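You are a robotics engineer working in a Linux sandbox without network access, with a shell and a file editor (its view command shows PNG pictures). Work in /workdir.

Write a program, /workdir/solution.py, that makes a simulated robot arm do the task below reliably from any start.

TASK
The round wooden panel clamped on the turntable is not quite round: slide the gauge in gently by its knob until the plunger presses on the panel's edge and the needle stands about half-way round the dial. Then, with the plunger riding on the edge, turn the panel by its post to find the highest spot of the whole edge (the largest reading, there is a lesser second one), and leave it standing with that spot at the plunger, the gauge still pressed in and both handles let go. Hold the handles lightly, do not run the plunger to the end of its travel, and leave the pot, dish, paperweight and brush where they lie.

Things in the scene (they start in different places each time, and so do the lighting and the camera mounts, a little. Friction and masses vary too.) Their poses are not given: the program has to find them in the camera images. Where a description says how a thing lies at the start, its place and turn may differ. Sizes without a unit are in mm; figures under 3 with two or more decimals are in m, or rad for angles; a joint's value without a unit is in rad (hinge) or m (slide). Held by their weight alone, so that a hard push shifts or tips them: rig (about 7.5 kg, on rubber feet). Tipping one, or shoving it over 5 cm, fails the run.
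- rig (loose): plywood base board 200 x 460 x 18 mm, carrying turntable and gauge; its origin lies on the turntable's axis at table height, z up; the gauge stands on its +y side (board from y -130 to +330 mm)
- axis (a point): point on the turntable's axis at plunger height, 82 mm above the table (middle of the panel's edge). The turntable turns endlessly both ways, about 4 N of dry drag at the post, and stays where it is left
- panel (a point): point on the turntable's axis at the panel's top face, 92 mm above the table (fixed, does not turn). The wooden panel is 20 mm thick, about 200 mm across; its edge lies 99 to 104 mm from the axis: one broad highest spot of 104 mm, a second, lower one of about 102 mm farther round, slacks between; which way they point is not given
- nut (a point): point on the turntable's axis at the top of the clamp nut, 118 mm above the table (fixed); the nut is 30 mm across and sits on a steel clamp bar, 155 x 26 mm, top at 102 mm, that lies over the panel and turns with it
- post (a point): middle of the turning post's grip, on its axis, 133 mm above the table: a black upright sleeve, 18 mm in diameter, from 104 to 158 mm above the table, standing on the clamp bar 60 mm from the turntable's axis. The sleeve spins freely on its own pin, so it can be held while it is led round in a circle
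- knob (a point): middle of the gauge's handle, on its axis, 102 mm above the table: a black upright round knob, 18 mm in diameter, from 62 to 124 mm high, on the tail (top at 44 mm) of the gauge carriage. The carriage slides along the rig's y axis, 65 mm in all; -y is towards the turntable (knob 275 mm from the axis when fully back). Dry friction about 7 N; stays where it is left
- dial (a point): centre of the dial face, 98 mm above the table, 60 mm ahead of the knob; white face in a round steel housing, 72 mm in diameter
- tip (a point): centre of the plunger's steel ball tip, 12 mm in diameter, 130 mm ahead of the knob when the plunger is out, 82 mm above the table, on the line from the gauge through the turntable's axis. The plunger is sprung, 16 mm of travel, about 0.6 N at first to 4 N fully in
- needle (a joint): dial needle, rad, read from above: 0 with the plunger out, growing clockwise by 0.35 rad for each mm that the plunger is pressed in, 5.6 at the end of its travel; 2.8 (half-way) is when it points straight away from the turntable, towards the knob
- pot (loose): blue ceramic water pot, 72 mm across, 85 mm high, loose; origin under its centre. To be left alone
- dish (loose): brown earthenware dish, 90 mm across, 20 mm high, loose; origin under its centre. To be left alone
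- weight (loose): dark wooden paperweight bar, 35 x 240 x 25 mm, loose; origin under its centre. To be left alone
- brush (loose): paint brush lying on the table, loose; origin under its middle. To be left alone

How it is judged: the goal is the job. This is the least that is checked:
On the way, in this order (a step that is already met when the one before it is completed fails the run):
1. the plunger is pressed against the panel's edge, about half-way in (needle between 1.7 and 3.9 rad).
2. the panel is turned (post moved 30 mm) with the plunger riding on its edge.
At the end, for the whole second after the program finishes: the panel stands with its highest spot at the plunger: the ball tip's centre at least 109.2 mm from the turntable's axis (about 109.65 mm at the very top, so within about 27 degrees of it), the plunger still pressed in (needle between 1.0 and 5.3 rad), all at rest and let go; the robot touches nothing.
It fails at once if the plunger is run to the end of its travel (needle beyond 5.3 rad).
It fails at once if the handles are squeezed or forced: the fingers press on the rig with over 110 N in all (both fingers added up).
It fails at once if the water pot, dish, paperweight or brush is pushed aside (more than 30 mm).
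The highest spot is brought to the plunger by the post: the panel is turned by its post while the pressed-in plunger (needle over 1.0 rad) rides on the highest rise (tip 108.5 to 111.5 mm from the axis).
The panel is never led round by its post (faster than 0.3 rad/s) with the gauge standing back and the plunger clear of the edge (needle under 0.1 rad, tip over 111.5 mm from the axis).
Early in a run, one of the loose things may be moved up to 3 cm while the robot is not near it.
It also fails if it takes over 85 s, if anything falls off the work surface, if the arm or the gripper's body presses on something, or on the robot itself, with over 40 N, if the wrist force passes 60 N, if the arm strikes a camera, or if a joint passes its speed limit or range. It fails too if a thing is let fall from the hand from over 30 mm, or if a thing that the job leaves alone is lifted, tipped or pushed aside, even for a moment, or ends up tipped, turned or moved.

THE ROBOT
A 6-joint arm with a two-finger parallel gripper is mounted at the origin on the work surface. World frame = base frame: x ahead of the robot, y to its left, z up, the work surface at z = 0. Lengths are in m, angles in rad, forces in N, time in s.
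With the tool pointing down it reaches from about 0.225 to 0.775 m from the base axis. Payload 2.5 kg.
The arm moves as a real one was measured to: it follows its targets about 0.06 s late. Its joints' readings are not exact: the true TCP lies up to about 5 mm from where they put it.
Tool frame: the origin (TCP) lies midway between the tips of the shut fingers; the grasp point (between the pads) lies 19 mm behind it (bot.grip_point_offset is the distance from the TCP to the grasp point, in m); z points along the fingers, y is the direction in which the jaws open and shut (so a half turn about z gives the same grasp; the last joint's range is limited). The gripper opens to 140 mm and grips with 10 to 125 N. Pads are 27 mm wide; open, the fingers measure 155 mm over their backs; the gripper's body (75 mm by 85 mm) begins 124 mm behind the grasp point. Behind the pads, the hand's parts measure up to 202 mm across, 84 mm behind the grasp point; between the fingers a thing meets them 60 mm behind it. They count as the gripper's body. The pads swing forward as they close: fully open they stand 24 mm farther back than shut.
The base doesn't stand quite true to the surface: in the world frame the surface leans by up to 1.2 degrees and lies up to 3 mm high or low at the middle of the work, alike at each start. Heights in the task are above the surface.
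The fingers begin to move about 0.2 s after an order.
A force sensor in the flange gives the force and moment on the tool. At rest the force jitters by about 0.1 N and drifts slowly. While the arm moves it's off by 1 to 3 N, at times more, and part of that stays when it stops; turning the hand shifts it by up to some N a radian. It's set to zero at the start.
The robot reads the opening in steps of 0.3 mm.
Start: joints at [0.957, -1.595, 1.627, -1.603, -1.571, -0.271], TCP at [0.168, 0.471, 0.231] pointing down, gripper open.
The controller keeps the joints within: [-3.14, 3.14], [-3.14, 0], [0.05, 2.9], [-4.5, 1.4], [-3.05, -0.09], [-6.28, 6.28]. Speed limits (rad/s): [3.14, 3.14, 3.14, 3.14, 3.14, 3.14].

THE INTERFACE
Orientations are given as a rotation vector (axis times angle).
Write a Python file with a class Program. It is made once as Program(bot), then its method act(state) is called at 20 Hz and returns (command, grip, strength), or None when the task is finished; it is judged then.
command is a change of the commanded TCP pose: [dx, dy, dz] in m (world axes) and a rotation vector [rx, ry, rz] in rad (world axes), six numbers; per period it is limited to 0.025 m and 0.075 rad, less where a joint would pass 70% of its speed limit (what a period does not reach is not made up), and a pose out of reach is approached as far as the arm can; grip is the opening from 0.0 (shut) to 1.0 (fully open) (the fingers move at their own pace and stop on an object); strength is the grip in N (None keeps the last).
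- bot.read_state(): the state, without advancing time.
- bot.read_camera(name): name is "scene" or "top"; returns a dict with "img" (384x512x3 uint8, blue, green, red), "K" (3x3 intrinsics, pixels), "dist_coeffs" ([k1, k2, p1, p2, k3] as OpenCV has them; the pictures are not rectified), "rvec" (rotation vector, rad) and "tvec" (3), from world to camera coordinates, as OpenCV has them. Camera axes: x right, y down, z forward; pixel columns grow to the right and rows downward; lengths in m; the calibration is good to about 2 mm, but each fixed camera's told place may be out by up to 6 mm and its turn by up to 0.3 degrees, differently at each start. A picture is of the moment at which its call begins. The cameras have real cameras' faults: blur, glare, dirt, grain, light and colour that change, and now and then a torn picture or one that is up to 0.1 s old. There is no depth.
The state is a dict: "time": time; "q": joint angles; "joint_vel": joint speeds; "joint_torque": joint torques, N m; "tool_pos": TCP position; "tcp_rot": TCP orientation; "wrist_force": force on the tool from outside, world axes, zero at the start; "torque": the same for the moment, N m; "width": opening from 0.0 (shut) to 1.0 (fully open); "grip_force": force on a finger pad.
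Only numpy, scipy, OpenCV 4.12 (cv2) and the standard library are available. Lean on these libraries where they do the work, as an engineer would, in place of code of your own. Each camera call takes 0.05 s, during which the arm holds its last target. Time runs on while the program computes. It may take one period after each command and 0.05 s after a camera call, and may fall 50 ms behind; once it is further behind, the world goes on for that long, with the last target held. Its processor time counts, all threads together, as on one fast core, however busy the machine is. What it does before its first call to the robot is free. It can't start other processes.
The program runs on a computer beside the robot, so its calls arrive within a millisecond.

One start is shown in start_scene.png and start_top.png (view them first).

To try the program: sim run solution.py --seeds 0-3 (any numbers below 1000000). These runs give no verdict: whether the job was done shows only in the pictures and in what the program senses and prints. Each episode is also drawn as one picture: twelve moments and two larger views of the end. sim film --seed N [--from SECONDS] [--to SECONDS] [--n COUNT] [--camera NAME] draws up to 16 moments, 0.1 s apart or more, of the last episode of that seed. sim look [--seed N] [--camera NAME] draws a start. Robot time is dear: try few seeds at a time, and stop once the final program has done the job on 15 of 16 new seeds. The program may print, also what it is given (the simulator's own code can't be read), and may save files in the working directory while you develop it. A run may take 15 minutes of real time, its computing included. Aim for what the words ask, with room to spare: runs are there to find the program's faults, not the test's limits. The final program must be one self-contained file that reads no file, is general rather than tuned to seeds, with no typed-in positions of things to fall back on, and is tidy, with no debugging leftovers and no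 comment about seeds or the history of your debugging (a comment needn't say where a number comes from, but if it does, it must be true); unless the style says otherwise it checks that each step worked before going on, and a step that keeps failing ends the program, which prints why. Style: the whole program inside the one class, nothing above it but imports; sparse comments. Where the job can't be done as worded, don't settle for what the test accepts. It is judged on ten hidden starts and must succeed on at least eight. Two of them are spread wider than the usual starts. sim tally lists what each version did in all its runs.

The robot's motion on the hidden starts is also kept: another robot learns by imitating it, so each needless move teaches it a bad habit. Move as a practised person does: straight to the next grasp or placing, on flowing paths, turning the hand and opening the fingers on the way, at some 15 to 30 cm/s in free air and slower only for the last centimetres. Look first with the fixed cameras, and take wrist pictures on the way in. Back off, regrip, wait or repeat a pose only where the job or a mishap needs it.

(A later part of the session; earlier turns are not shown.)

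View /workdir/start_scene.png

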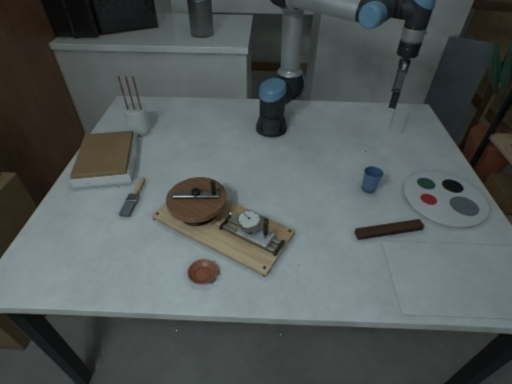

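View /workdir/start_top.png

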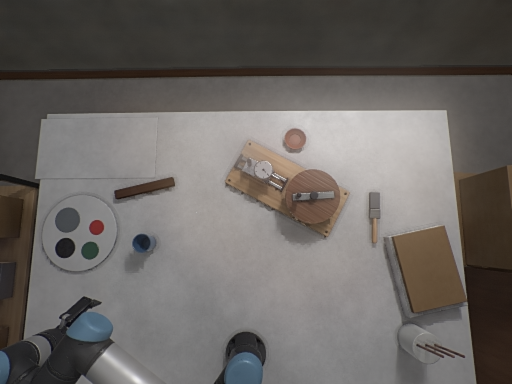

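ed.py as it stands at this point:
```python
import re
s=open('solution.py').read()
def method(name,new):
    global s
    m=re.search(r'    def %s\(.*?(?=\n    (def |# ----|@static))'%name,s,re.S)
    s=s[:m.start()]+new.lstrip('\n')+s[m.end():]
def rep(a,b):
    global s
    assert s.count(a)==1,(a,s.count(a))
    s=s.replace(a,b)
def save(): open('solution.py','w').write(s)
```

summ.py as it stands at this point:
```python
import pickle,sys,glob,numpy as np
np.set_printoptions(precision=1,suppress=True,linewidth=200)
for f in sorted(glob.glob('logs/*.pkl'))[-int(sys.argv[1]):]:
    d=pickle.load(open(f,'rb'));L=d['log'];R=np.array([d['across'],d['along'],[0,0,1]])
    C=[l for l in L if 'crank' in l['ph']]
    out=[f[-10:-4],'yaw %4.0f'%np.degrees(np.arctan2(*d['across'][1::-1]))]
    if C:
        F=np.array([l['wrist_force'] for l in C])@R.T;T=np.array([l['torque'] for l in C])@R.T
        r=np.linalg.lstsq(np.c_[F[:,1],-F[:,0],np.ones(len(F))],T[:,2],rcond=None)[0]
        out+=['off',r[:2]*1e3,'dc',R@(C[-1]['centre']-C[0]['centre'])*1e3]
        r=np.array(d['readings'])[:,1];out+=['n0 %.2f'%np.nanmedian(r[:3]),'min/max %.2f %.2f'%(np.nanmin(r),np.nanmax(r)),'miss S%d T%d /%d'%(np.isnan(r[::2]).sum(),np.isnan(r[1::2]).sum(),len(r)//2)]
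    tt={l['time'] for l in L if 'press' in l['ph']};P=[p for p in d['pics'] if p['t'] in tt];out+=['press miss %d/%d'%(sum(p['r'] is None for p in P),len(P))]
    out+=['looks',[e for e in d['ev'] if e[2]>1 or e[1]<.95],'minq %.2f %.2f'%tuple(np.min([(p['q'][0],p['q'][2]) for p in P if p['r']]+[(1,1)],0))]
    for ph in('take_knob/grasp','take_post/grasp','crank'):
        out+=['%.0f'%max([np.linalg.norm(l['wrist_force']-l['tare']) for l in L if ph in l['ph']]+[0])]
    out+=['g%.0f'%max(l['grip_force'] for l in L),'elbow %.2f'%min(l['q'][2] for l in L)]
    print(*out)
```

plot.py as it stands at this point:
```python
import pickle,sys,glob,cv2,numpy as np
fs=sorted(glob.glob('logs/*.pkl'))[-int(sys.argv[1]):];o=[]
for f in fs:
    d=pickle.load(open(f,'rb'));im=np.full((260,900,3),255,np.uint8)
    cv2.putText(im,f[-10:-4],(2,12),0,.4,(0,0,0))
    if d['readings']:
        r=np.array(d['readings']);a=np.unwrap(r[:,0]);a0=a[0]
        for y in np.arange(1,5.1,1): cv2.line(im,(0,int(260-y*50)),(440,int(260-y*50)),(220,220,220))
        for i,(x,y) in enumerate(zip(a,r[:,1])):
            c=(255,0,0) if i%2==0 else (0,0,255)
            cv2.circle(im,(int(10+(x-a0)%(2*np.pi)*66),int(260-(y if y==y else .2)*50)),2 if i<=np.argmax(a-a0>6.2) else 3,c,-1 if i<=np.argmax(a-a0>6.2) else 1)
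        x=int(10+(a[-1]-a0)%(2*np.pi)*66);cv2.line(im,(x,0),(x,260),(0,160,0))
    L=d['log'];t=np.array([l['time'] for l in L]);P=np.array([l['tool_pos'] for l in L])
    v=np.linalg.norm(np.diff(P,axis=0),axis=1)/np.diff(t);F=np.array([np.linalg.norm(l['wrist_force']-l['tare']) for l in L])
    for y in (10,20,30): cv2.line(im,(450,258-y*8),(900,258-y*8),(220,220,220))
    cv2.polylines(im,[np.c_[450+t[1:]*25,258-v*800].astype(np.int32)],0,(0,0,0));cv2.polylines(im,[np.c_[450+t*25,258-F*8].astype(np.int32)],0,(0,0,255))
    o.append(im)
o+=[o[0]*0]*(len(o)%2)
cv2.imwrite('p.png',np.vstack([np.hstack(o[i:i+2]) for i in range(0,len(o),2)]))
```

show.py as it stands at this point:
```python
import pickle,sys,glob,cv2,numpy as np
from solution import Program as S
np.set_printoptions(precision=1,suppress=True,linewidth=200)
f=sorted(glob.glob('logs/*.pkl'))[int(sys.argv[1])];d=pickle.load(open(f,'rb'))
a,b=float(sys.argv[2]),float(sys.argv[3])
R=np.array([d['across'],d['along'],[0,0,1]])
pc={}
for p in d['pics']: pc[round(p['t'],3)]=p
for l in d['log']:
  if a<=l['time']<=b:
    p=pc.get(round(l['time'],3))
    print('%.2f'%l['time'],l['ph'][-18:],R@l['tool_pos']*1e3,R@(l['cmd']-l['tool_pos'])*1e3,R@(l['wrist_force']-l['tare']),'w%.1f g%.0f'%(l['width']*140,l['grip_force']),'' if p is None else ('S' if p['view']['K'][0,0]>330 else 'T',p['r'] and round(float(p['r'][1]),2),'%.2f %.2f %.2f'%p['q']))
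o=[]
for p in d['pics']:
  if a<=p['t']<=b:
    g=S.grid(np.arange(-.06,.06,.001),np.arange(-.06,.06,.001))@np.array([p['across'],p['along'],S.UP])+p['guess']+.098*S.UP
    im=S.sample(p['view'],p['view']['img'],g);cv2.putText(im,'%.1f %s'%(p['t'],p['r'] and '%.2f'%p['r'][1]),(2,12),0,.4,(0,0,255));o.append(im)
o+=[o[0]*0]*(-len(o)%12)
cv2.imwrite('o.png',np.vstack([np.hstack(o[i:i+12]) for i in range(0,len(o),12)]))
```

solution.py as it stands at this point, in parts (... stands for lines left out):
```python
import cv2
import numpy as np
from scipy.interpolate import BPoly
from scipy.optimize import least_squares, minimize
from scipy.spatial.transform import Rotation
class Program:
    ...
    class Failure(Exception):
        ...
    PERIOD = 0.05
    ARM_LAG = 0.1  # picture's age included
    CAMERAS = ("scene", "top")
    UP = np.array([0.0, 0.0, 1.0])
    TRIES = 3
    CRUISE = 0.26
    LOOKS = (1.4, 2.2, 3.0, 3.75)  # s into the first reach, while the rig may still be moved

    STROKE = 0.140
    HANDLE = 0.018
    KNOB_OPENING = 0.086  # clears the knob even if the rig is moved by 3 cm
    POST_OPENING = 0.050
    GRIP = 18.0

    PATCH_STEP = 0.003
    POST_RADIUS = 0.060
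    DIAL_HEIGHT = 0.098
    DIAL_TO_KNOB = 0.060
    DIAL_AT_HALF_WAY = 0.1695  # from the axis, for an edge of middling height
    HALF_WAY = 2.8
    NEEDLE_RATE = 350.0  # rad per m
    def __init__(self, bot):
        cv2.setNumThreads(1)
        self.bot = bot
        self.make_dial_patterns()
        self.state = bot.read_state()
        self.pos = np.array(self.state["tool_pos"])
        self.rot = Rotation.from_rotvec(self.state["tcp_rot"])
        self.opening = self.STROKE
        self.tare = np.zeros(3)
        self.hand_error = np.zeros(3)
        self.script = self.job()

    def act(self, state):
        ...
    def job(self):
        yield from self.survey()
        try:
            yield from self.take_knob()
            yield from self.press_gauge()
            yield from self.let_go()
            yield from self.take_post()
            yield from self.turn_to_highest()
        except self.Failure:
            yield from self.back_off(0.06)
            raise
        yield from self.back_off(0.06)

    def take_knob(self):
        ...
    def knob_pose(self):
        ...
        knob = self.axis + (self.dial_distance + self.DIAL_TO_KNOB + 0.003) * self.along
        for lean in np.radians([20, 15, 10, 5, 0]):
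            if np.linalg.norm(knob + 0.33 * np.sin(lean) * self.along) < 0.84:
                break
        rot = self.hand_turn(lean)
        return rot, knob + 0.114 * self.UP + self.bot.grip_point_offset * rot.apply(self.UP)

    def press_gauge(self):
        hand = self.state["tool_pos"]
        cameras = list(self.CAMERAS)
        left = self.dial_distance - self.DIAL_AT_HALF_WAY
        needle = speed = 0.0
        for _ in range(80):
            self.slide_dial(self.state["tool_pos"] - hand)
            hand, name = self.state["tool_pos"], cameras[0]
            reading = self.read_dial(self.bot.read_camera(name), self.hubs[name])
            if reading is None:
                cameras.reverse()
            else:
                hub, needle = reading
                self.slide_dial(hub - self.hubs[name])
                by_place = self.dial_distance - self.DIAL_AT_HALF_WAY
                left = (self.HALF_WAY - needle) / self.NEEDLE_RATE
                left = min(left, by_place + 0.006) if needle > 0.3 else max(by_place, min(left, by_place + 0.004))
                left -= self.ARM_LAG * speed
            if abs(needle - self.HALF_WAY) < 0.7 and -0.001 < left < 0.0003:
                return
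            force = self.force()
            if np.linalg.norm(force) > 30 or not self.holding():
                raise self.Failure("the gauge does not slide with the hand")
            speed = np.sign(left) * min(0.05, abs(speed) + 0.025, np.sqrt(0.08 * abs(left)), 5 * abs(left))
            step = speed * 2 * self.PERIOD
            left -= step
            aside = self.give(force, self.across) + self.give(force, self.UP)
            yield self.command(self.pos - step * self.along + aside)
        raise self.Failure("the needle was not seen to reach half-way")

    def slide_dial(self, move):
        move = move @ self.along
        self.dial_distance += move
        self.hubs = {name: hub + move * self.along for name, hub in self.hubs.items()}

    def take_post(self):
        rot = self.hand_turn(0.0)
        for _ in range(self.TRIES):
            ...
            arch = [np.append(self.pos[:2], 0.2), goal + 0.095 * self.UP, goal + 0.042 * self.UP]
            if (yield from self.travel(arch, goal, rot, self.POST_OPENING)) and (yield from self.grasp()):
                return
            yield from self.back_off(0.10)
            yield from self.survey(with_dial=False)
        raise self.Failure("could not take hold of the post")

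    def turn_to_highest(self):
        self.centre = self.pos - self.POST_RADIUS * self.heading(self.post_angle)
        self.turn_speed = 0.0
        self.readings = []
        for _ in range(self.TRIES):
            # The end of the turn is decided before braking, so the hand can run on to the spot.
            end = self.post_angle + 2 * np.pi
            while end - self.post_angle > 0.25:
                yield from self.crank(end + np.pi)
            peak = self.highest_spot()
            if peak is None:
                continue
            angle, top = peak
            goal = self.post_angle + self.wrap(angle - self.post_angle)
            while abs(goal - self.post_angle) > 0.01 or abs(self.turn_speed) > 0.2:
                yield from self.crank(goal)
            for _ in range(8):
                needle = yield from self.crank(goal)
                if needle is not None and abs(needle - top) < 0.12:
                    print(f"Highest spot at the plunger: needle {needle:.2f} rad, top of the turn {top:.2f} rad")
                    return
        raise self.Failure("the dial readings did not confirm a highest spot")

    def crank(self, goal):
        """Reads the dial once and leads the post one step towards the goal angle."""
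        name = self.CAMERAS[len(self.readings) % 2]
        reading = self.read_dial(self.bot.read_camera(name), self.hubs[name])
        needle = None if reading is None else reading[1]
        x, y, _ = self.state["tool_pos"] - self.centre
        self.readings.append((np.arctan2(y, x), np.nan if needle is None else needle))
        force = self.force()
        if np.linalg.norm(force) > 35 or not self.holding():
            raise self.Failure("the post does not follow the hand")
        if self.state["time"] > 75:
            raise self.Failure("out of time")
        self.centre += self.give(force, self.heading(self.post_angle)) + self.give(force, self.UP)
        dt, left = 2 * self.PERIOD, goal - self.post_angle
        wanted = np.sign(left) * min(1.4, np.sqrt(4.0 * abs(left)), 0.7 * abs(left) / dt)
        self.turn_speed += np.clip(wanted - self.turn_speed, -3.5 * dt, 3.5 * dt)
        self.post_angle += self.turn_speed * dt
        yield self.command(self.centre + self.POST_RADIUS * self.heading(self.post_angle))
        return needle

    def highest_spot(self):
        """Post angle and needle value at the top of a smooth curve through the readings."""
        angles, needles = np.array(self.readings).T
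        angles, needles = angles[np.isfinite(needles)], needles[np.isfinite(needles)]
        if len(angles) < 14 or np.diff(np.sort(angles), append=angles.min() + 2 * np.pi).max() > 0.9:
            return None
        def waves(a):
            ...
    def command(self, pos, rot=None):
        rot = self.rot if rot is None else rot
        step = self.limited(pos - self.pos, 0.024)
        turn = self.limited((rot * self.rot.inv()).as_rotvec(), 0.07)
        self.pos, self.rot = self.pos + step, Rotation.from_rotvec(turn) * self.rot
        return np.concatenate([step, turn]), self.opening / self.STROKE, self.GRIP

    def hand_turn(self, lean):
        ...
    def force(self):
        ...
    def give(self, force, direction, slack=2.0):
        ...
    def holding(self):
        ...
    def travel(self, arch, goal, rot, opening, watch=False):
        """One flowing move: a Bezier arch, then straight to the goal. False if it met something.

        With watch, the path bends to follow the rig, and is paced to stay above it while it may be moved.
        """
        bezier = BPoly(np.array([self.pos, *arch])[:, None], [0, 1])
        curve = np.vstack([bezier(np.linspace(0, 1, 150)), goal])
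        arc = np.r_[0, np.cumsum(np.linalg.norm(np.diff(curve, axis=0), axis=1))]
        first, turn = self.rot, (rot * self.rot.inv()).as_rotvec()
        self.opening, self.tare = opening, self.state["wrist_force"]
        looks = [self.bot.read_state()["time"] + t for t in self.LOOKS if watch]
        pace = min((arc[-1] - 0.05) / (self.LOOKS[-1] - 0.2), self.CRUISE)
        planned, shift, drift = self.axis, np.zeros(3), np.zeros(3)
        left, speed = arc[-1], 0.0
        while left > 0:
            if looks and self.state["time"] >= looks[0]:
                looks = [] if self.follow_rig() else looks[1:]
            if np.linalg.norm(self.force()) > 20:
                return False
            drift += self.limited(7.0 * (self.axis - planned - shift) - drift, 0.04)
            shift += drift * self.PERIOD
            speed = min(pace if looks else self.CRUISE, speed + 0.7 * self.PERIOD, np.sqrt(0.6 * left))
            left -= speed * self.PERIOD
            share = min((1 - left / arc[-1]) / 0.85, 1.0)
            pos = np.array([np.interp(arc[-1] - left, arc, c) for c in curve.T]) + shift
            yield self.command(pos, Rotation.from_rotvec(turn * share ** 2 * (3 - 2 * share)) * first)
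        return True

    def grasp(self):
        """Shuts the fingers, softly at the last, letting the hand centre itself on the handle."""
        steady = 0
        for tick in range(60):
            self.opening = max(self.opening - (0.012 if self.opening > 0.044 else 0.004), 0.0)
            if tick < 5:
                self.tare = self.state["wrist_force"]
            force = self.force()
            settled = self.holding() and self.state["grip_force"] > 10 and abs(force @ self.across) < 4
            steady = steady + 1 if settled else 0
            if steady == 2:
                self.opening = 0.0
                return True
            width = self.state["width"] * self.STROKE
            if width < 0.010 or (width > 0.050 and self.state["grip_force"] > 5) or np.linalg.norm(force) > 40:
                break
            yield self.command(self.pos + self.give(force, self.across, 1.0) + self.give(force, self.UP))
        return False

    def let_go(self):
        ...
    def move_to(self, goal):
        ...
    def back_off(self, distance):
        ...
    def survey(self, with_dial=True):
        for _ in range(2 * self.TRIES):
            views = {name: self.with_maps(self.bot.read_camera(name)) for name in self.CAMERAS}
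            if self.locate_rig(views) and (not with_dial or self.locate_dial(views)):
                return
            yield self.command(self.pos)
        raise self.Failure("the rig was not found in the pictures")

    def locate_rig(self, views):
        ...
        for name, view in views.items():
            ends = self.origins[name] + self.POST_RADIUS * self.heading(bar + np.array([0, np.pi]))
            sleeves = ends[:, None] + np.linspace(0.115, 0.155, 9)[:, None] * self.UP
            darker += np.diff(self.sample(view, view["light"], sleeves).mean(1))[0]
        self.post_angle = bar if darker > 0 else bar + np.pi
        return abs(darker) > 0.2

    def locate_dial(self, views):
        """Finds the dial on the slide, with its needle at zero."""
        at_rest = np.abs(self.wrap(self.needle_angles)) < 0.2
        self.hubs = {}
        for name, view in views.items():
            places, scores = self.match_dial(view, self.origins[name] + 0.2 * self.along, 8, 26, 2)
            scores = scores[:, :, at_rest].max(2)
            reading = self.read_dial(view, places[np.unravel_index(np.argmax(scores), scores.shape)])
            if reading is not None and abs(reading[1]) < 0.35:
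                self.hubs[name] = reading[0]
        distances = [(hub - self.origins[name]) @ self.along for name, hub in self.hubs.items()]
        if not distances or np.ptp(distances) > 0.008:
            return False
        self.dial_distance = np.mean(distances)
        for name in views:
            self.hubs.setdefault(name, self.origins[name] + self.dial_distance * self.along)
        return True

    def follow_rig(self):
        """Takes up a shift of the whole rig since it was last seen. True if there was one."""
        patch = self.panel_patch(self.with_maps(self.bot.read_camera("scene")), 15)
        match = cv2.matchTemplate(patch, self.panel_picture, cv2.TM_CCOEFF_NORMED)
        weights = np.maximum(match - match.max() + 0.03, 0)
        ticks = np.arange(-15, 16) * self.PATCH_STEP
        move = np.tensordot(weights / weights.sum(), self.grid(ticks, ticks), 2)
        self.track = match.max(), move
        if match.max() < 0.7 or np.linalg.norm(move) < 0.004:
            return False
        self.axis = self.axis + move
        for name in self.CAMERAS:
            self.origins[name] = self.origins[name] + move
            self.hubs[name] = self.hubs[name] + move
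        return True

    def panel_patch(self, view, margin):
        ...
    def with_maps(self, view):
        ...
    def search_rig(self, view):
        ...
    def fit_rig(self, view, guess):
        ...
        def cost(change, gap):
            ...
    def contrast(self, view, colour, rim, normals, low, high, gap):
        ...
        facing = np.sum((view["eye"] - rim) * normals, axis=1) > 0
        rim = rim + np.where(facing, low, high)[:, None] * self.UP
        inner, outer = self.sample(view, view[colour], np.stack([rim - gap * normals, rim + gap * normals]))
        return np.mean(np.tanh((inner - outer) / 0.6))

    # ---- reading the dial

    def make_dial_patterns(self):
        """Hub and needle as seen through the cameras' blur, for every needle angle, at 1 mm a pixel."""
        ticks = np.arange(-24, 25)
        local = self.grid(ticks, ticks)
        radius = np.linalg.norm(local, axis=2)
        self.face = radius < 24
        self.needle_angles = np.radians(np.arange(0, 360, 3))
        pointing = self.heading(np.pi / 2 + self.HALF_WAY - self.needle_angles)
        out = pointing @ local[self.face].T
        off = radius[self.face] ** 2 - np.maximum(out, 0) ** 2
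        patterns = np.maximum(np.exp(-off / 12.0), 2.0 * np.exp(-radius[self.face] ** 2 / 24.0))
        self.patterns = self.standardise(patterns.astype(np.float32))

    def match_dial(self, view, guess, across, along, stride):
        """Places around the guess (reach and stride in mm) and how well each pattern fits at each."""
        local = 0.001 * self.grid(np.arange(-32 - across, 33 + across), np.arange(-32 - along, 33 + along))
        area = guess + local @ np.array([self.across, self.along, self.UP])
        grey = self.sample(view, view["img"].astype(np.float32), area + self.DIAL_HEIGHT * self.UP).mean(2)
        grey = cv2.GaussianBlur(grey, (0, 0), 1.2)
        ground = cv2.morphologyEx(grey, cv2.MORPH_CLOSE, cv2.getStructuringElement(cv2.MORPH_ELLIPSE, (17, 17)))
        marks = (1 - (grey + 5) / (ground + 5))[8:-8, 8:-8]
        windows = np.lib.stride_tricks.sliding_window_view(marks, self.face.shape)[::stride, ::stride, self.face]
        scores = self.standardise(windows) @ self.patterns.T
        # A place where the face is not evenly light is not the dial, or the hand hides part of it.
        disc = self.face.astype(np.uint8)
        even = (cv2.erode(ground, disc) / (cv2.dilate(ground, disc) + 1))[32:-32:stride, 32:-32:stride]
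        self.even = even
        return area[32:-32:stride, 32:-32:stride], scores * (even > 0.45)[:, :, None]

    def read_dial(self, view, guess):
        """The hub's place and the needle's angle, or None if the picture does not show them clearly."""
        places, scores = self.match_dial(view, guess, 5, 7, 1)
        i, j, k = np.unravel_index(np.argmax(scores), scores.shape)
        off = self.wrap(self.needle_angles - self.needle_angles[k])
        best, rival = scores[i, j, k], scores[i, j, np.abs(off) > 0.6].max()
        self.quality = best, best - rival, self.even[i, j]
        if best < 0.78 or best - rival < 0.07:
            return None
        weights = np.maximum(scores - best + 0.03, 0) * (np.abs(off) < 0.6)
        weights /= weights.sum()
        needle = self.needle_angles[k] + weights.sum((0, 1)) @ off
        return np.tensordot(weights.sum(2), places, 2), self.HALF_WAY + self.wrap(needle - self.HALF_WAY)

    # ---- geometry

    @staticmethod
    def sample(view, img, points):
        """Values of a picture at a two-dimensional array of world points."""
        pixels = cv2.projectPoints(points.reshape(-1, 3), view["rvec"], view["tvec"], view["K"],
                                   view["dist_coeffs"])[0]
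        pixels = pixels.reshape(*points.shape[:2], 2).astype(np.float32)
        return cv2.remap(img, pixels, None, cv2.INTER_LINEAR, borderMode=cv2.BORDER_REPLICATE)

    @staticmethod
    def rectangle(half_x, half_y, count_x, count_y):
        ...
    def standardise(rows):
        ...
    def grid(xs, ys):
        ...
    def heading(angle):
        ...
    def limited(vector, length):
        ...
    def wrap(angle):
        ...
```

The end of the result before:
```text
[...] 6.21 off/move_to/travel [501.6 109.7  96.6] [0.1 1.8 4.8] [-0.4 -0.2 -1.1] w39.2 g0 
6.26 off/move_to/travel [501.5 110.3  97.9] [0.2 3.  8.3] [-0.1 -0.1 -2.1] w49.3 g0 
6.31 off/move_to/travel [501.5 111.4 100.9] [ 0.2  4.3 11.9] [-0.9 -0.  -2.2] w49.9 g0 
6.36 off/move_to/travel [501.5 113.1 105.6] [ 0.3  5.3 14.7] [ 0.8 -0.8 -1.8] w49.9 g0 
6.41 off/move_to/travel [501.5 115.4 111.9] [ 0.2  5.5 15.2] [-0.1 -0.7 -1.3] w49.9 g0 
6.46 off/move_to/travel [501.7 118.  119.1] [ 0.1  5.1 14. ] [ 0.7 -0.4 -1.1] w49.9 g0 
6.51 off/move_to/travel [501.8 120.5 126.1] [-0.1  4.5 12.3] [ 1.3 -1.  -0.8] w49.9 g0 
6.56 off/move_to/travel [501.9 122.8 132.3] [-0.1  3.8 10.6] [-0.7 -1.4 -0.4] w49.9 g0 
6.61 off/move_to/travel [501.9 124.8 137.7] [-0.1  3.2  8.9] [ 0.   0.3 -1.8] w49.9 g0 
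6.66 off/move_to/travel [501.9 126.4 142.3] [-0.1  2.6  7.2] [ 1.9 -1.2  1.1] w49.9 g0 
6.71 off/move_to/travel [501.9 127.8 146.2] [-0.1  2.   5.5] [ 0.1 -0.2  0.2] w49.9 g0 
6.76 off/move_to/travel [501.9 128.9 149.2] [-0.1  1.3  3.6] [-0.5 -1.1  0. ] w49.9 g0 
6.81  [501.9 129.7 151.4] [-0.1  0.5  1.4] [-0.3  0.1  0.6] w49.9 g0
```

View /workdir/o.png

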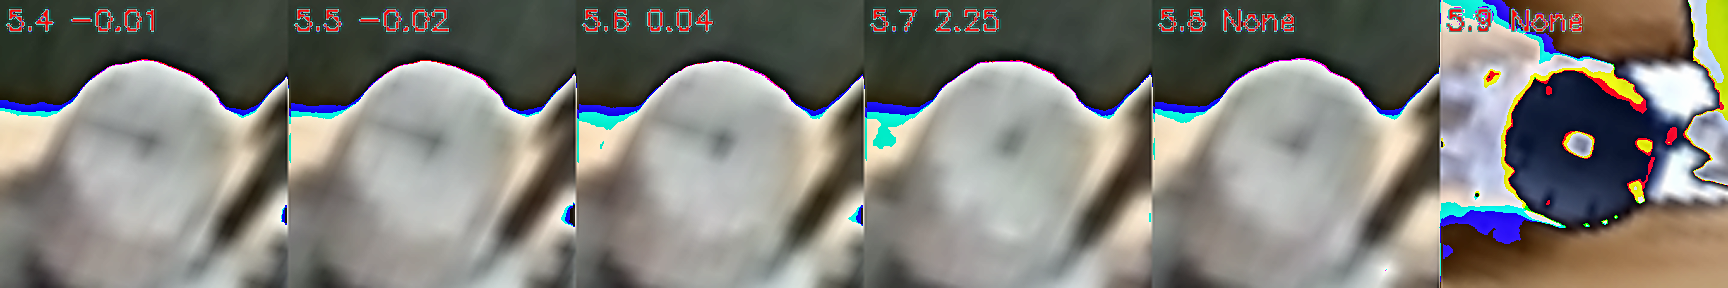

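```bash
cd /workdir; cat > e5.py <<'E'
from ed import *
method('press_gauge','''
    def press_gauge(self):
        hand = self.state["tool_pos"]
        cameras = list(self.CAMERAS)
        aims = []
        pushed = speed = 0.0
        for _ in range(80):
            self.slide_dial(self.state["tool_pos"] - hand)
            hand, name = self.state["tool_pos"], cameras[0]
            hub, needle = self.read_dial(self.bot.read_camera(name), self.hubs[name])
            if hub is not None:
                self.slide_dial(hub - self.hubs[name])
            if np.isnan(needle):
                cameras.reverse()
            # The dial's place leads the way until the needle moves and gives a likely answer.
            reached = pushed - self.ARM_LAG * speed
            by_place = self.dial_distance - self.DIAL_AT_HALF_WAY
            by_needle = (self.HALF_WAY - needle) / self.NEEDLE_RATE
            if needle > 0.3 and abs(by_needle - by_place) < 0.006:
                aims.append(reached + by_needle)
            left = (np.median(aims[-3:]) if len(aims) > 1 else reached + by_place) - pushed
            if len(aims) > 2 and -0.001 < left < 0.0002:
                return
            force = self.force()
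            if np.linalg.norm(force) > 30 or not self.holding():
                raise self.Failure("the gauge does not slide with the hand")
            speed = np.sign(left) * min(0.05, abs(speed) + 0.025, np.sqrt(0.07 * abs(left)), 5 * abs(left))
            step = speed * 2 * self.PERIOD
            pushed += step
            aside = self.give(force, self.across) + self.give(force, self.UP)
            yield self.command(self.pos - step * self.along + aside)
        raise self.Failure("the needle was not seen to reach half-way")
''')
method('turn_to_highest','''
    def turn_to_highest(self):
        self.centre = self.pos - self.POST_RADIUS * self.heading(self.post_angle)
        self.turn_speed = 0.0
        self.readings = []
        for _ in range(self.TRIES):
            # The spot is chosen as the turn ends, so the hand runs on or back to it without a pause.
            end = self.post_angle + 2 * np.pi
            while end - self.post_angle > 0.25:
                yield from self.crank(end + np.pi)
            edge = self.fit_edge()
            if edge is None:
                continue
            goal = self.post_angle + self.wrap(self.AROUND[np.argmax(edge)] - self.post_angle)
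            while abs(goal - self.post_angle) > 0.01 or abs(self.turn_speed) > 0.2:
                yield from self.crank(goal)
            angles, needles = (values[-3:] for values in self.good_readings())
            misses = needles - np.interp(angles, self.AROUND, edge, period=2 * np.pi)
            if abs(np.median(misses)) < 0.12 and abs(self.wrap(angles[-1] - goal)) < 0.7:
                print(f"Highest spot at the plunger: needle {needles[-1]:.2f} rad, "
                      f"{edge.min():.2f} to {edge.max():.2f} rad over the turn")
                return
        raise self.Failure("the dial readings did not confirm a highest spot")
''')
rep('''        reading = self.read_dial(self.bot.read_camera(name), self.hubs[name])
        needle = None if reading is None else reading[1]
''','''        _, needle = self.read_dial(self.bot.read_camera(name), self.hubs[name])
''')
rep("np.nan if needle is None else needle))","needle))")
rep("        return needle\n","")
method('highest_spot','''
    def good_readings(self):
        readings = np.array(self.readings)
        return readings[np.isfinite(readings[:, 1])].T

    def fit_edge(self):
        """A smooth curve of the needle over the post's angle, or None if the readings do not show the whole edge."""
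        angles, needles = self.good_readings()
        if len(angles) < 14 or np.diff(np.sort(angles), append=angles.min() + 2 * np.pi).max() > 0.9:
            return None

        def waves(a):
            phase = np.outer(a, np.arange(1, 5))
            return np.column_stack([np.ones(len(a)), np.cos(phase), np.sin(phase)])

        basis = waves(angles)
        fit = least_squares(lambda w: basis @ w - needles, np.linalg.lstsq(basis, needles, rcond=None)[0],
                            lambda w: basis.copy(), loss="soft_l1", f_scale=0.05, max_nfev=30)
        edge = waves(self.AROUND) @ fit.x
        return edge if 1.0 < np.ptp(edge) < 2.4 else None
''')
rep("    TRIES = 3\n","    AROUND = np.radians(np.arange(0, 360, 3))\n    TRIES = 3\n")
method('locate_dial','''
    def locate_dial(self, views):
        """Finds the dial on the slide, with its needle at zero."""
        at_rest = np.abs(self.wrap(self.AROUND)) < 0.2
        self.hubs = {}
        for name, view in views.items():
            places, _, scores = self.match_dial(view, self.origins[name] + 0.2 * self.along, 8, 26, 2)
            scores = scores[:, :, at_rest].max(2)
            hub, _ = self.read_dial(view, places[np.unravel_index(np.argmax(scores), scores.shape)])
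            if hub is not None:
                self.hubs[name] = hub
        distances = [(hub - self.origins[name]) @ self.along for name, hub in self.hubs.items()]
        if not distances or np.ptp(distances) > 0.008:
            return False
        self.dial_distance = np.mean(distances)
        for name in views:
            self.hubs.setdefault(name, self.origins[name] + self.dial_distance * self.along)
        return True
''')
method('make_dial_patterns','''
    def make_dial_patterns(self):
        """Hub and needle as seen through the cameras' blur, for every needle angle, at 1 mm a pixel."""
        ticks = np.arange(-24, 25)
        local = self.grid(ticks, ticks)
        self.face = np.linalg.norm(local, axis=2) < 24
        radius = np.linalg.norm(local[self.face], axis=1)
        out = self.heading(np.pi / 2 + self.HALF_WAY - self.AROUND) @ local[self.face].T
        needles = np.exp((np.maximum(out, 0) ** 2 - radius ** 2) / 12.0)
        hub = 2.0 * np.exp(-radius ** 2 / 24.0)
        self.patterns = self.standardise(np.maximum(needles, hub).astype(np.float32))
        self.off_hub = radius > 9
        self.needle_patterns = self.standardise(needles[:, self.off_hub])
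''')
rep("(reach and stride in mm) and how well each pattern fits at each.","(reach and stride in mm), the dark marks at each, and each pattern's fit.")
rep("        self.even = even\n","")
rep("return area[32:-32:stride, 32:-32:stride], scores","return area[32:-32:stride, 32:-32:stride], windows, scores")
method('read_dial','''
    def read_dial(self, view, guess):
        """The hub's place (None if hidden) and the needle's angle (nan if not clearly seen)."""
        places, marks, scores = self.match_dial(view, guess, 5, 7, 1)
        i, j, k = np.unravel_index(np.argmax(scores), scores.shape)
        self.quality = scores[i, j, k], 0, 0
        if scores[i, j, k] < 0.75:
            return None, np.nan
        off = self.wrap(self.AROUND - self.AROUND[k])
        weights = np.maximum(scores - scores[i, j, k] + 0.03, 0) * (np.abs(off) < 0.6)
        weights /= weights.sum()
        hub = np.tensordot(weights.sum(2), places, 2)
        # The needle is thinner than a pixel and can vanish along a pixel row, so it has a test of its own.
        line = self.needle_patterns @ self.standardise(marks[i, j, self.off_hub])
        self.quality = scores[i, j, k], line[k], line[np.abs(off) > 0.6].max(), self.needle_patterns[k] @ marks[i, j, self.off_hub] / marks[i, j].max()
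        self.raw = self.HALF_WAY + self.wrap(self.AROUND[k] + weights.sum((0, 1)) @ off - self.HALF_WAY)
        if line[k] < 0.0:
            return hub, np.nan
        return hub, self.HALF_WAY + self.wrap(self.AROUND[k] + weights.sum((0, 1)) @ off - self.HALF_WAY)
''')
save()
E
python3 e5.py; cat > t7.py <<'E'
import pickle,glob,cv2,numpy as np,time
from solution import Program
np.set_printoptions(precision=2,suppress=True,linewidth=200)
class B:
    def read_state(s): return pickle.load(open(glob.glob('data/s*')[0],'rb'))['state']
s=Program(B());A=[]
for f in sorted(glob.glob('logs/*')):
    d=pickle.load(open(f,'rb'));s.across,s.along=d['across'],d['along']
    if '005375' in f: continue
    ph={l['time']:l for l in d['log']};edge=None
    if d['readings']: s.readings=d['readings'];edge=s.fit_edge()
    n=0
    for p in d['pics']:
        l=ph[p['t']];h,nd=s.read_dial(p['view'],p['guess'])
        if h is None: continue
        if 'crank' in l['ph'] and edge is not None:
            v=l['tool_pos']-l['centre'];true=np.interp(np.arctan2(v[1],v[0]),s.AROUND,edge,period=2*np.pi)
        elif 'take_knob' in l['ph']: true=0
        elif 'press' in l['ph'] and (n<4 or '114093' in f): true=0;n+=1
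        elif '114093' in f: true=0
        else: continue
        A.append((abs(s.raw-true),p['view']['K'][0,0]>330,*s.quality))
A=np.array(A);print(len(A));bad=A[:,0]>.25;print(A[bad]);g=A[~bad];print(g[np.argsort(g[:,3])[:25]]);print(np.percentile(g,[1,5,50,95,99],axis=0))
E
OMP_NUM_THREADS=1 python3 t7.py
```

```text
932
[[0.27 1.   0.84 0.42 0.16 0.34]
 [1.42 1.   0.81 0.2  0.29 0.14]
 [0.65 0.   0.82 0.28 0.15 0.28]
 [0.26 1.   0.84 0.43 0.11 0.38]
 [1.8  1.   0.82 0.37 0.2  0.2 ]
 [0.31 1.   0.82 0.23 0.1  0.15]
 [0.37 1.   0.82 0.16 0.11 0.09]
 [2.61 0.   0.81 0.42 0.1  0.64]
 [1.51 0.   0.79 0.27 0.1  0.11]
 [0.35 0.   0.81 0.07 0.27 0.03]
 [1.69 1.   0.82 0.16 0.37 0.07]
 [1.5  1.   0.82 0.15 0.17 0.14]
 [2.78 0.   0.8  0.25 0.18 0.2 ]
 [1.67 0.   0.8  0.17 0.16 0.12]
 [2.25 1.   0.87 0.6  0.11 1.41]
 [2.09 1.   0.84 0.47 0.25 1.13]]
[[0.24 0.   0.81 0.19 0.25 0.14]
 [0.07 0.   0.81 0.19 0.15 0.13]
 [0.03 0.   0.82 0.31 0.21 0.14]
 [0.08 1.   0.85 0.42 0.2  0.46]
 [0.09 0.   0.86 0.49 0.13 0.68]
 [0.02 0.   0.76 0.51 0.27 2.74]
 [0.2  1.   0.86 0.52 0.21 0.75]
 [0.08 0.   0.86 0.52 0.15 0.64]
 [0.1  1.   0.87 0.54 0.19 0.85]
 [0.02 0.   0.86 0.54 0.07 0.64]
 [0.16 1.   0.88 0.58 0.12 1.2 ]
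 [0.07 1.   0.84 0.58 0.1  0.96]
 [0.01 0.   0.88 0.58 0.03 1.05]
 [0.1  1.   0.87 0.59 0.19 0.91]
 [0.12 1.   0.85 0.59 0.07 1.01]
 [0.21 1.   0.88 0.6  0.13 1.4 ]
 [0.2  1.   0.88 0.61 0.11 1.  ]
 [0.03 0.   0.88 0.62 0.06 1.  ]
 [0.04 0.   0.87 0.63 0.02 0.98]
 [0.02 1.   0.87 0.63 0.08 1.32]
 [0.04 1.   0.88 0.64 0.07 1.71]
 [0.04 0.   0.87 0.64 0.03 1.14]
 [0.   0.   0.81 0.66 0.38 3.02]
 [0.14 0.   0.88 0.66 0.03 1.14]
 [0.16 1.   0.89 0.66 0.11 1.4 ]]
[[ 0.    0.    0.85  0.54 -0.06  0.92]
 [ 0.    0.    0.9   0.76 -0.05  1.8 ]
 [ 0.02  1.    0.97  0.95 -0.    3.25]
 [ 0.1   1.    0.98  0.98  0.08  4.54]
 [ 0.14  1.    0.98  0.98  0.17  4.88]]
```

```bash
cd /workdir; cat > e6.py <<'E'
from ed import *
import ed,re
rep("        self.quality = scores[i, j, k], 0, 0\n","")
a=ed.s.index("        line = self.needle_patterns @");b=ed.s.index("            return hub, np.nan")
ed.s=ed.s[:a]+"        if self.needle_patterns[k] @ self.standardise(marks[i, j, self.off_hub]) < 0.65:\n"+ed.s[b:]
rep("        self.track = match.max(), move\n","")
rep("match.max() < 0.7","match.max() < 0.85")
rep('''        if self.state["time"] > 75:
            raise self.Failure("out of time")
''','')
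rep("    GRIP = 18.0\n","    SHUTTING_GRIP = 10.0\n    HOLDING_GRIP = 18.0\n")
rep("self.STROKE, self.GRIP","self.STROKE, self.grip")
rep("        self.opening = self.STROKE\n","        self.opening, self.grip = self.STROKE, self.SHUTTING_GRIP\n")
rep("        steady = 0\n        for tick","        self.grip, steady = self.SHUTTING_GRIP, 0\n        for tick")
rep('self.state["grip_force"] > 10 and','self.state["grip_force"] > 5 and')
rep("                self.opening = 0.0\n","                self.opening, self.grip = 0.0, self.HOLDING_GRIP\n")
rep('''        pace = min((arc[-1] - 0.05) / (self.LOOKS[-1] - 0.2), self.CRUISE)
''','''        pace = (arc[-1] - 0.05) / (self.LOOKS[-1] - 0.2) if watch else self.CRUISE
''')
rep('''            drift += self.limited(7.0 * (self.axis - planned - shift) - drift, 0.04)
''','''            if not looks:
                pace += 0.25 * self.PERIOD
            haste = np.clip(0.45 / left, 3.0, 7.0)
            drift += self.limited(haste * (self.axis - planned - shift) - drift, 0.04)
''')
rep("min(pace if looks else self.CRUISE,","min(pace, self.CRUISE,")
save()
t=open('tail.txt').read()
t=t.replace('r=r, q=getattr(s,"quality",None)','r=None if np.isnan(r[1]) else r, q=(0,0,0)').replace('''r = super().follow_rig(); s.ev.append((round(s.state["time"],1), round(float(s.track[0]),2), int(np.linalg.norm(s.track[1])*1e3)''','''a = s.axis; r = super().follow_rig(); s.ev.append((round(s.state["time"],1), 1, int(np.linalg.norm(s.axis-a)*1e3)''')
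open('tail.txt','w').write(t)
E
python3 e6.py; rm logs/*; cat solution.py tail.txt > dev.py; sim run dev.py --seeds 5,9,14,15,19,22,25,26 | grep -v -e drawn -e printed; python3 summ.py 8; python3 plot.py 8
```

View /workdir/p.png

```text
seed 5: ran (18.21 s, 0.06 s of it while the program computed)
  peaks (forces smoothed over 0.04 s; joint_speed as a share of its limit): {'wrist_N': 20.67, 'joint_speed': 0.25}
    Highest spot at the plunger: needle 3.64 rad, 2.14 to 3.66 rad over the turn
    logs/r1799222673492672928.pkl hand_error [2.  0.7 0. ] dial 170.9
seed 9: ran (17.63 s, 0.08 s of it while the program computed)
  peaks (forces smoothed over 0.04 s; joint_speed as a share of its limit): {'wrist_N': 22.03, 'joint_speed': 0.33}
    Highest spot at the plunger: needle 3.39 rad, 1.90 to 3.39 rad over the turn
    logs/r1799222673605566536.pkl hand_error [-4.2 -2.6 -0. ] dial 170.1
seed 14: ran (17.88 s, 0.08 s of it while the program computed)
  peaks (forces smoothed over 0.04 s; joint_speed as a share of its limit): {'wrist_N': 13.34, 'joint_speed': 0.29}
    Highest spot at the plunger: needle 3.35 rad, 1.87 to 3.36 rad over the turn
    logs/r1799222673740437157.pkl hand_error [0.1 0.1 0. ] dial 170.6
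seed 15: ran (18.91 s, 0.11 s of it while the program computed)
  peaks (forces smoothed over 0.04 s; joint_speed as a share of its limit): {'wrist_N': 20.07, 'joint_speed': 0.2}
    Highest spot at the plunger: needle 3.40 rad, 1.88 to 3.39 rad over the turn
    logs/r1799222673867328433.pkl hand_error [ 4.1 -1.2  0. ] dial 171.4
seed 19: ran (19.47 s, 0.12 s of it while the program computed)
  peaks (forces smoothed over 0.04 s; joint_speed as a share of its limit): {'wrist_N': 19.94, 'joint_speed': 0.24}
    Highest spot at the plunger: needle 3.98 rad, 2.40 to 4.00 rad over the turn
    logs/r1799222751791697056.pkl hand_error [ 3.4 -0.8  0. ] dial 170.0
seed 22: ran (19.41 s, 0.11 s of it while the program computed)
  peaks (forces smoothed over 0.04 s; joint_speed as a share of its limit): {'wrist_N': 16.45, 'joint_speed': 0.22}
    Highest spot at the plunger: needle 3.55 rad, 2.00 to 3.52 rad over the turn
    logs/r1799222752182415742.pkl hand_error [1.2 0.3 0. ] dial 173.0
seed 25: ran (18.25 s, 0.1 s of it while the program computed)
  peaks (forces smoothed over 0.04 s; joint_speed as a share of its limit): {'wrist_N': 20.14, 'joint_speed': 0.2}
    Highest spot at the plunger: needle 3.22 rad, 1.68 to 3.24 rad over the turn
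    logs/r1799222753855877409.pkl hand_error [ 6.3 -2.8  0. ] dial 171.7
seed 26: ran (18.39 s, 0.09 s of it while the program computed)
  peaks (forces smoothed over 0.04 s; joint_speed as a share of its limit): {'wrist_N': 20.4, 'joint_speed': 0.27}
    Highest spot at the plunger: needle 3.61 rad, 2.12 to 3.65 rad over the turn
    logs/r1799222760893674019.pkl hand_error [3.8 0.1 0. ] dial 169.4
8 run
672928 yaw   19 off [-0.9 -1.1] dc [-0.8  0.5  0.1] n0 2.78 min/max 2.10 3.68 miss S1 T12 /31 press miss 6/18 looks [(3.9, 1, 28, 147)] minq 0.00 0.00 21 5 17 g20 elbow 1.53
566536 yaw   32 off [ 0.6 -0.5] dc [-1.2 -0.1  0.7] n0 2.75 min/max 1.90 3.39 miss S1 T7 /32 press miss 0/16 looks [(1.6, 1, 19, 228)] minq 0.00 0.00 23 13 15 g21 elbow 1.09
437157 yaw   38 off [-0.1 -5.2] dc [-3.2  1.8 -0.6] n0 2.70 min/max 1.85 3.37 miss S5 T7 /33 press miss 0/16 looks [(2.4, 1, 21, 218)] minq 0.00 0.00 2 4 15 g20 elbow 1.05
328433 yaw  -17 off [-2.2 -2.3] dc [-2.2  0.6  1.1] n0 2.77 min/max 1.79 3.40 miss S1 T3 /34 press miss 0/17 looks [(4.0, 1, 25, 158)] minq 0.00 0.00 21 3 18 g20 elbow 0.81
697056 yaw  -13 off [-1.7 -4.3] dc [-0.8  0.5 -0.5] n0 2.80 min/max 1.63 4.01 miss S0 T16 /35 press miss 0/17 looks [(4.0, 1, 21, 152)] minq 0.00 0.00 21 13 14 g21 elbow 0.90
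415742 yaw   16 off [ 0.3 -0.1] dc [-0.6  0.4  0.1] n0 2.75 min/max 1.91 3.55 miss S0 T3 /37 press miss 6/14 looks [(4.0, 1, 20, 149)] minq 0.00 0.00 14 9 16 g21 elbow 1.43
877409 yaw  -23 off [-0.8  2.9] dc [-3.  -1.5 -0.1] n0 2.54 min/max 1.59 3.26 miss S1 T3 /30 press miss 2/14 looks [(4.0, 1, 20, 160)] minq 0.00 0.00 21 5 16 g20 elbow 1.27
674019 yaw    1 off [ 0.5 -3.8] dc [-0.1  0.  -0.7] n0 2.84 min/max 2.01 3.67 miss S0 T3 /30 press miss 0/17 looks [(3.9, 1, 22, 150)] minq 0.00 0.00 23 3 16 g21 elbow 1.63
```

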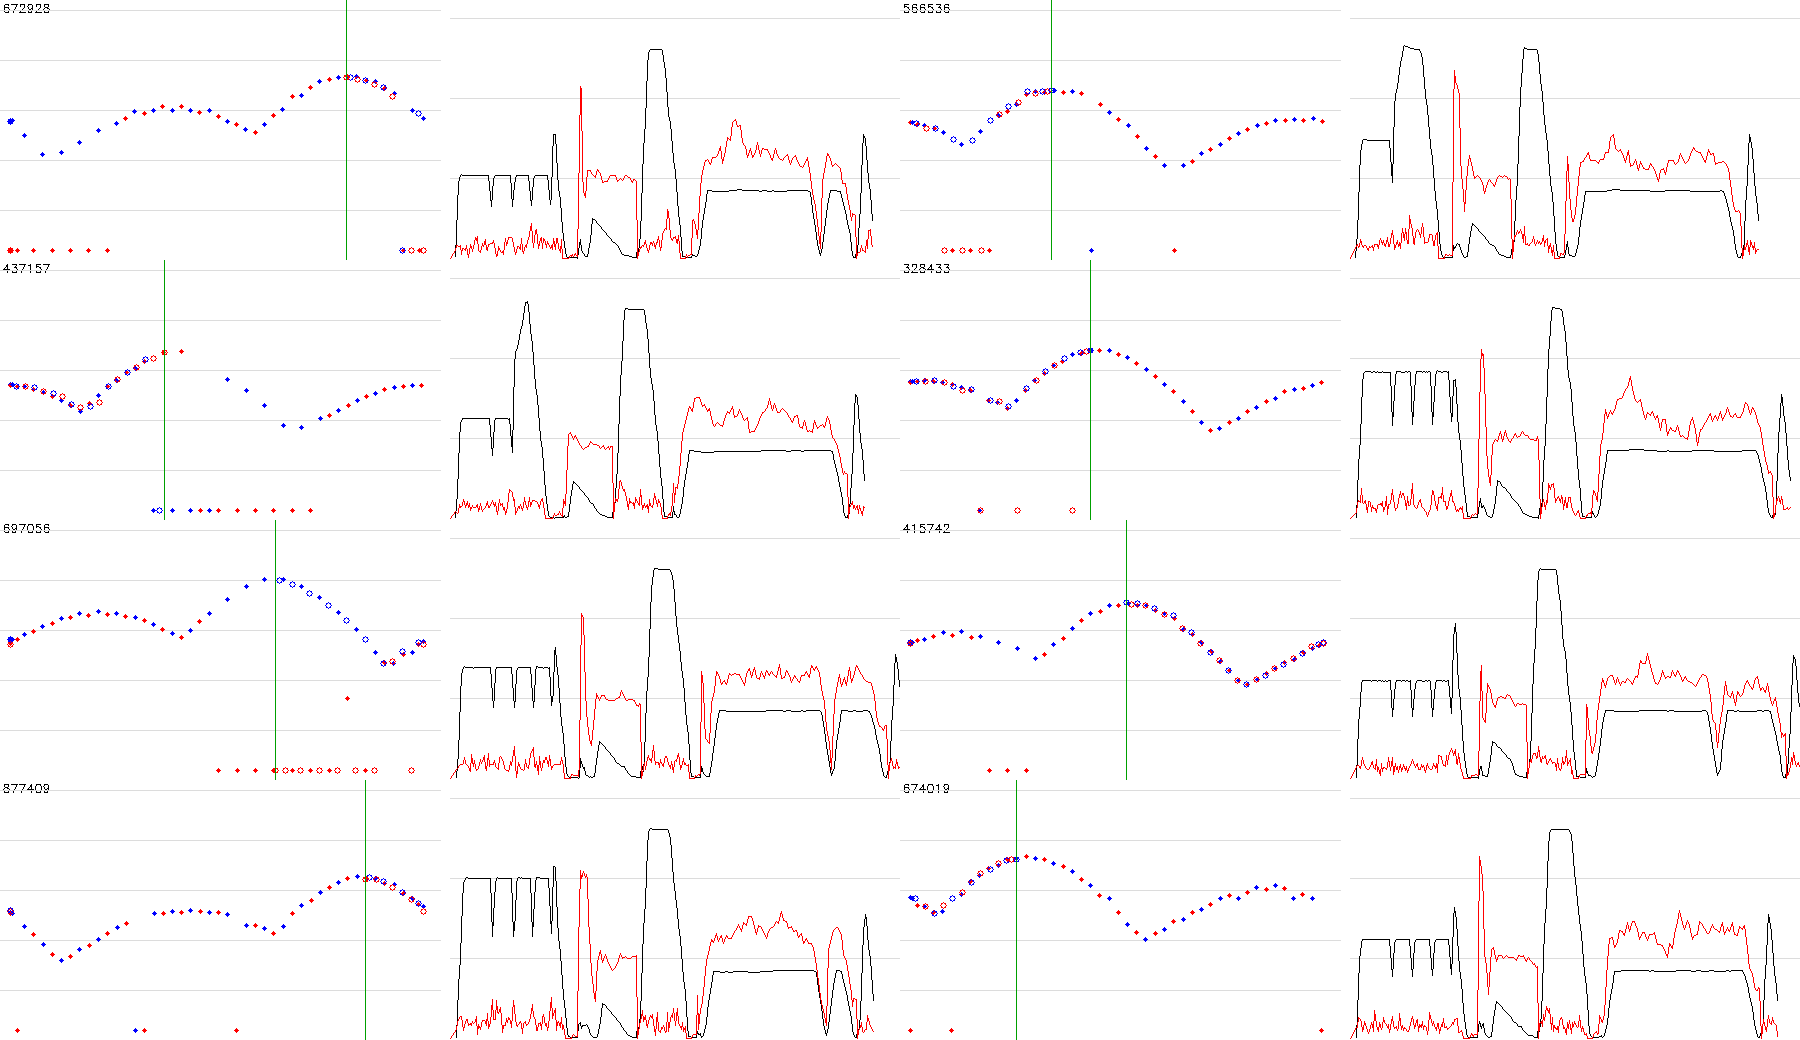

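```bash
cd /workdir; python3 show.py -6 9 13.4 >/dev/null; cp o.png o1.png;  python3 show.py -3 5 7 | grep press; python3 -c "
import cv2,numpy as np;cv2.imwrite('o.png',np.vstack([cv2.imread('o1.png'),cv2.imread('o.png')]))"
```

View /workdir/o.png

```text
5.41 press_gauge [505.   12.7  96.5] [-0.4 -2.6 -0.2] [2.  2.4 6.2] w17.3 g12 ('S', None, '0.00 0.00 0.00')
5.51 press_gauge [505.   12.4  96.6] [-0.4 -7.2 -0. ] [1.5 8.9 7.6] w16.7 g20 ('T', None, '0.00 0.00 0.00')
5.61 press_gauge [505.   10.1  96.6] [-0.4 -9.2  0.1] [1.4 9.2 5.9] w16.7 g19 ('S', None, '0.00 0.00 0.00')
5.71 press_gauge [504.9   5.6  96.7] [-0.4 -8.7  0. ] [1.9 8.9 2.8] w16.7 g19 ('T', 0.02, '0.00 0.00 0.00')
5.81 press_gauge [504.9   1.2  96.7] [-0.3 -8.  -0. ] [2.4 8.4 1.4] w16.7 g19 ('T', None, '0.00 0.00 0.00')
5.91 press_gauge [504.9  -2.7  96.7] [-0.3 -7.3 -0. ] [3.1 9.  2.6] w16.7 g19 ('S', 0.0, '0.00 0.00 0.00')
6.01 press_gauge [504.9  -6.4  96.8] [-0.2 -6.7 -0. ] [1.1 9.9 2.2] w16.7 g19 ('S', 0.03, '0.00 0.00 0.00')
6.11 press_gauge [504.9  -9.7  96.8] [-0.2 -6.1  0. ] [0.2 9.3 3.7] w16.7 g19 ('S', None, '0.00 0.00 0.00')
6.21 press_gauge [504.8 -12.6  96.8] [-0.2 -5.6  0.1] [1.5 9.  3.9] w16.7 g19 ('T', None, '0.00 0.00 0.00')
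6.31 press_gauge [504.8 -15.2  96.8] [-0.2 -5.   0.1] [0.8 9.7 3.6] w16.7 g19 ('S', 1.04, '0.00 0.00 0.00')
6.41 press_gauge [504.8 -17.5  96.9] [-0.2 -3.1  0.1] [1.6 9.6 3.2] w16.7 g19 ('S', 1.76, '0.00 0.00 0.00')
6.51 press_gauge [504.8 -19.2  96.9] [-0.2 -1.7  0.1] [1.4 9.4 2. ] w16.7 g19 ('S', 2.33, '0.00 0.00 0.00')
6.61 press_gauge [504.8 -19.6  96.9] [-0.2 -1.6  0.1] [1.8 8.5 2. ] w16.7 g19 ('S', 2.5, '0.00 0.00 0.00')
6.71 press_gauge [504.8 -19.9  96.9] [-0.2 -1.4  0.1] [1.5 9.  1.8] w16.7 g19 ('S', 2.63, '0.00 0.00 0.00')
```

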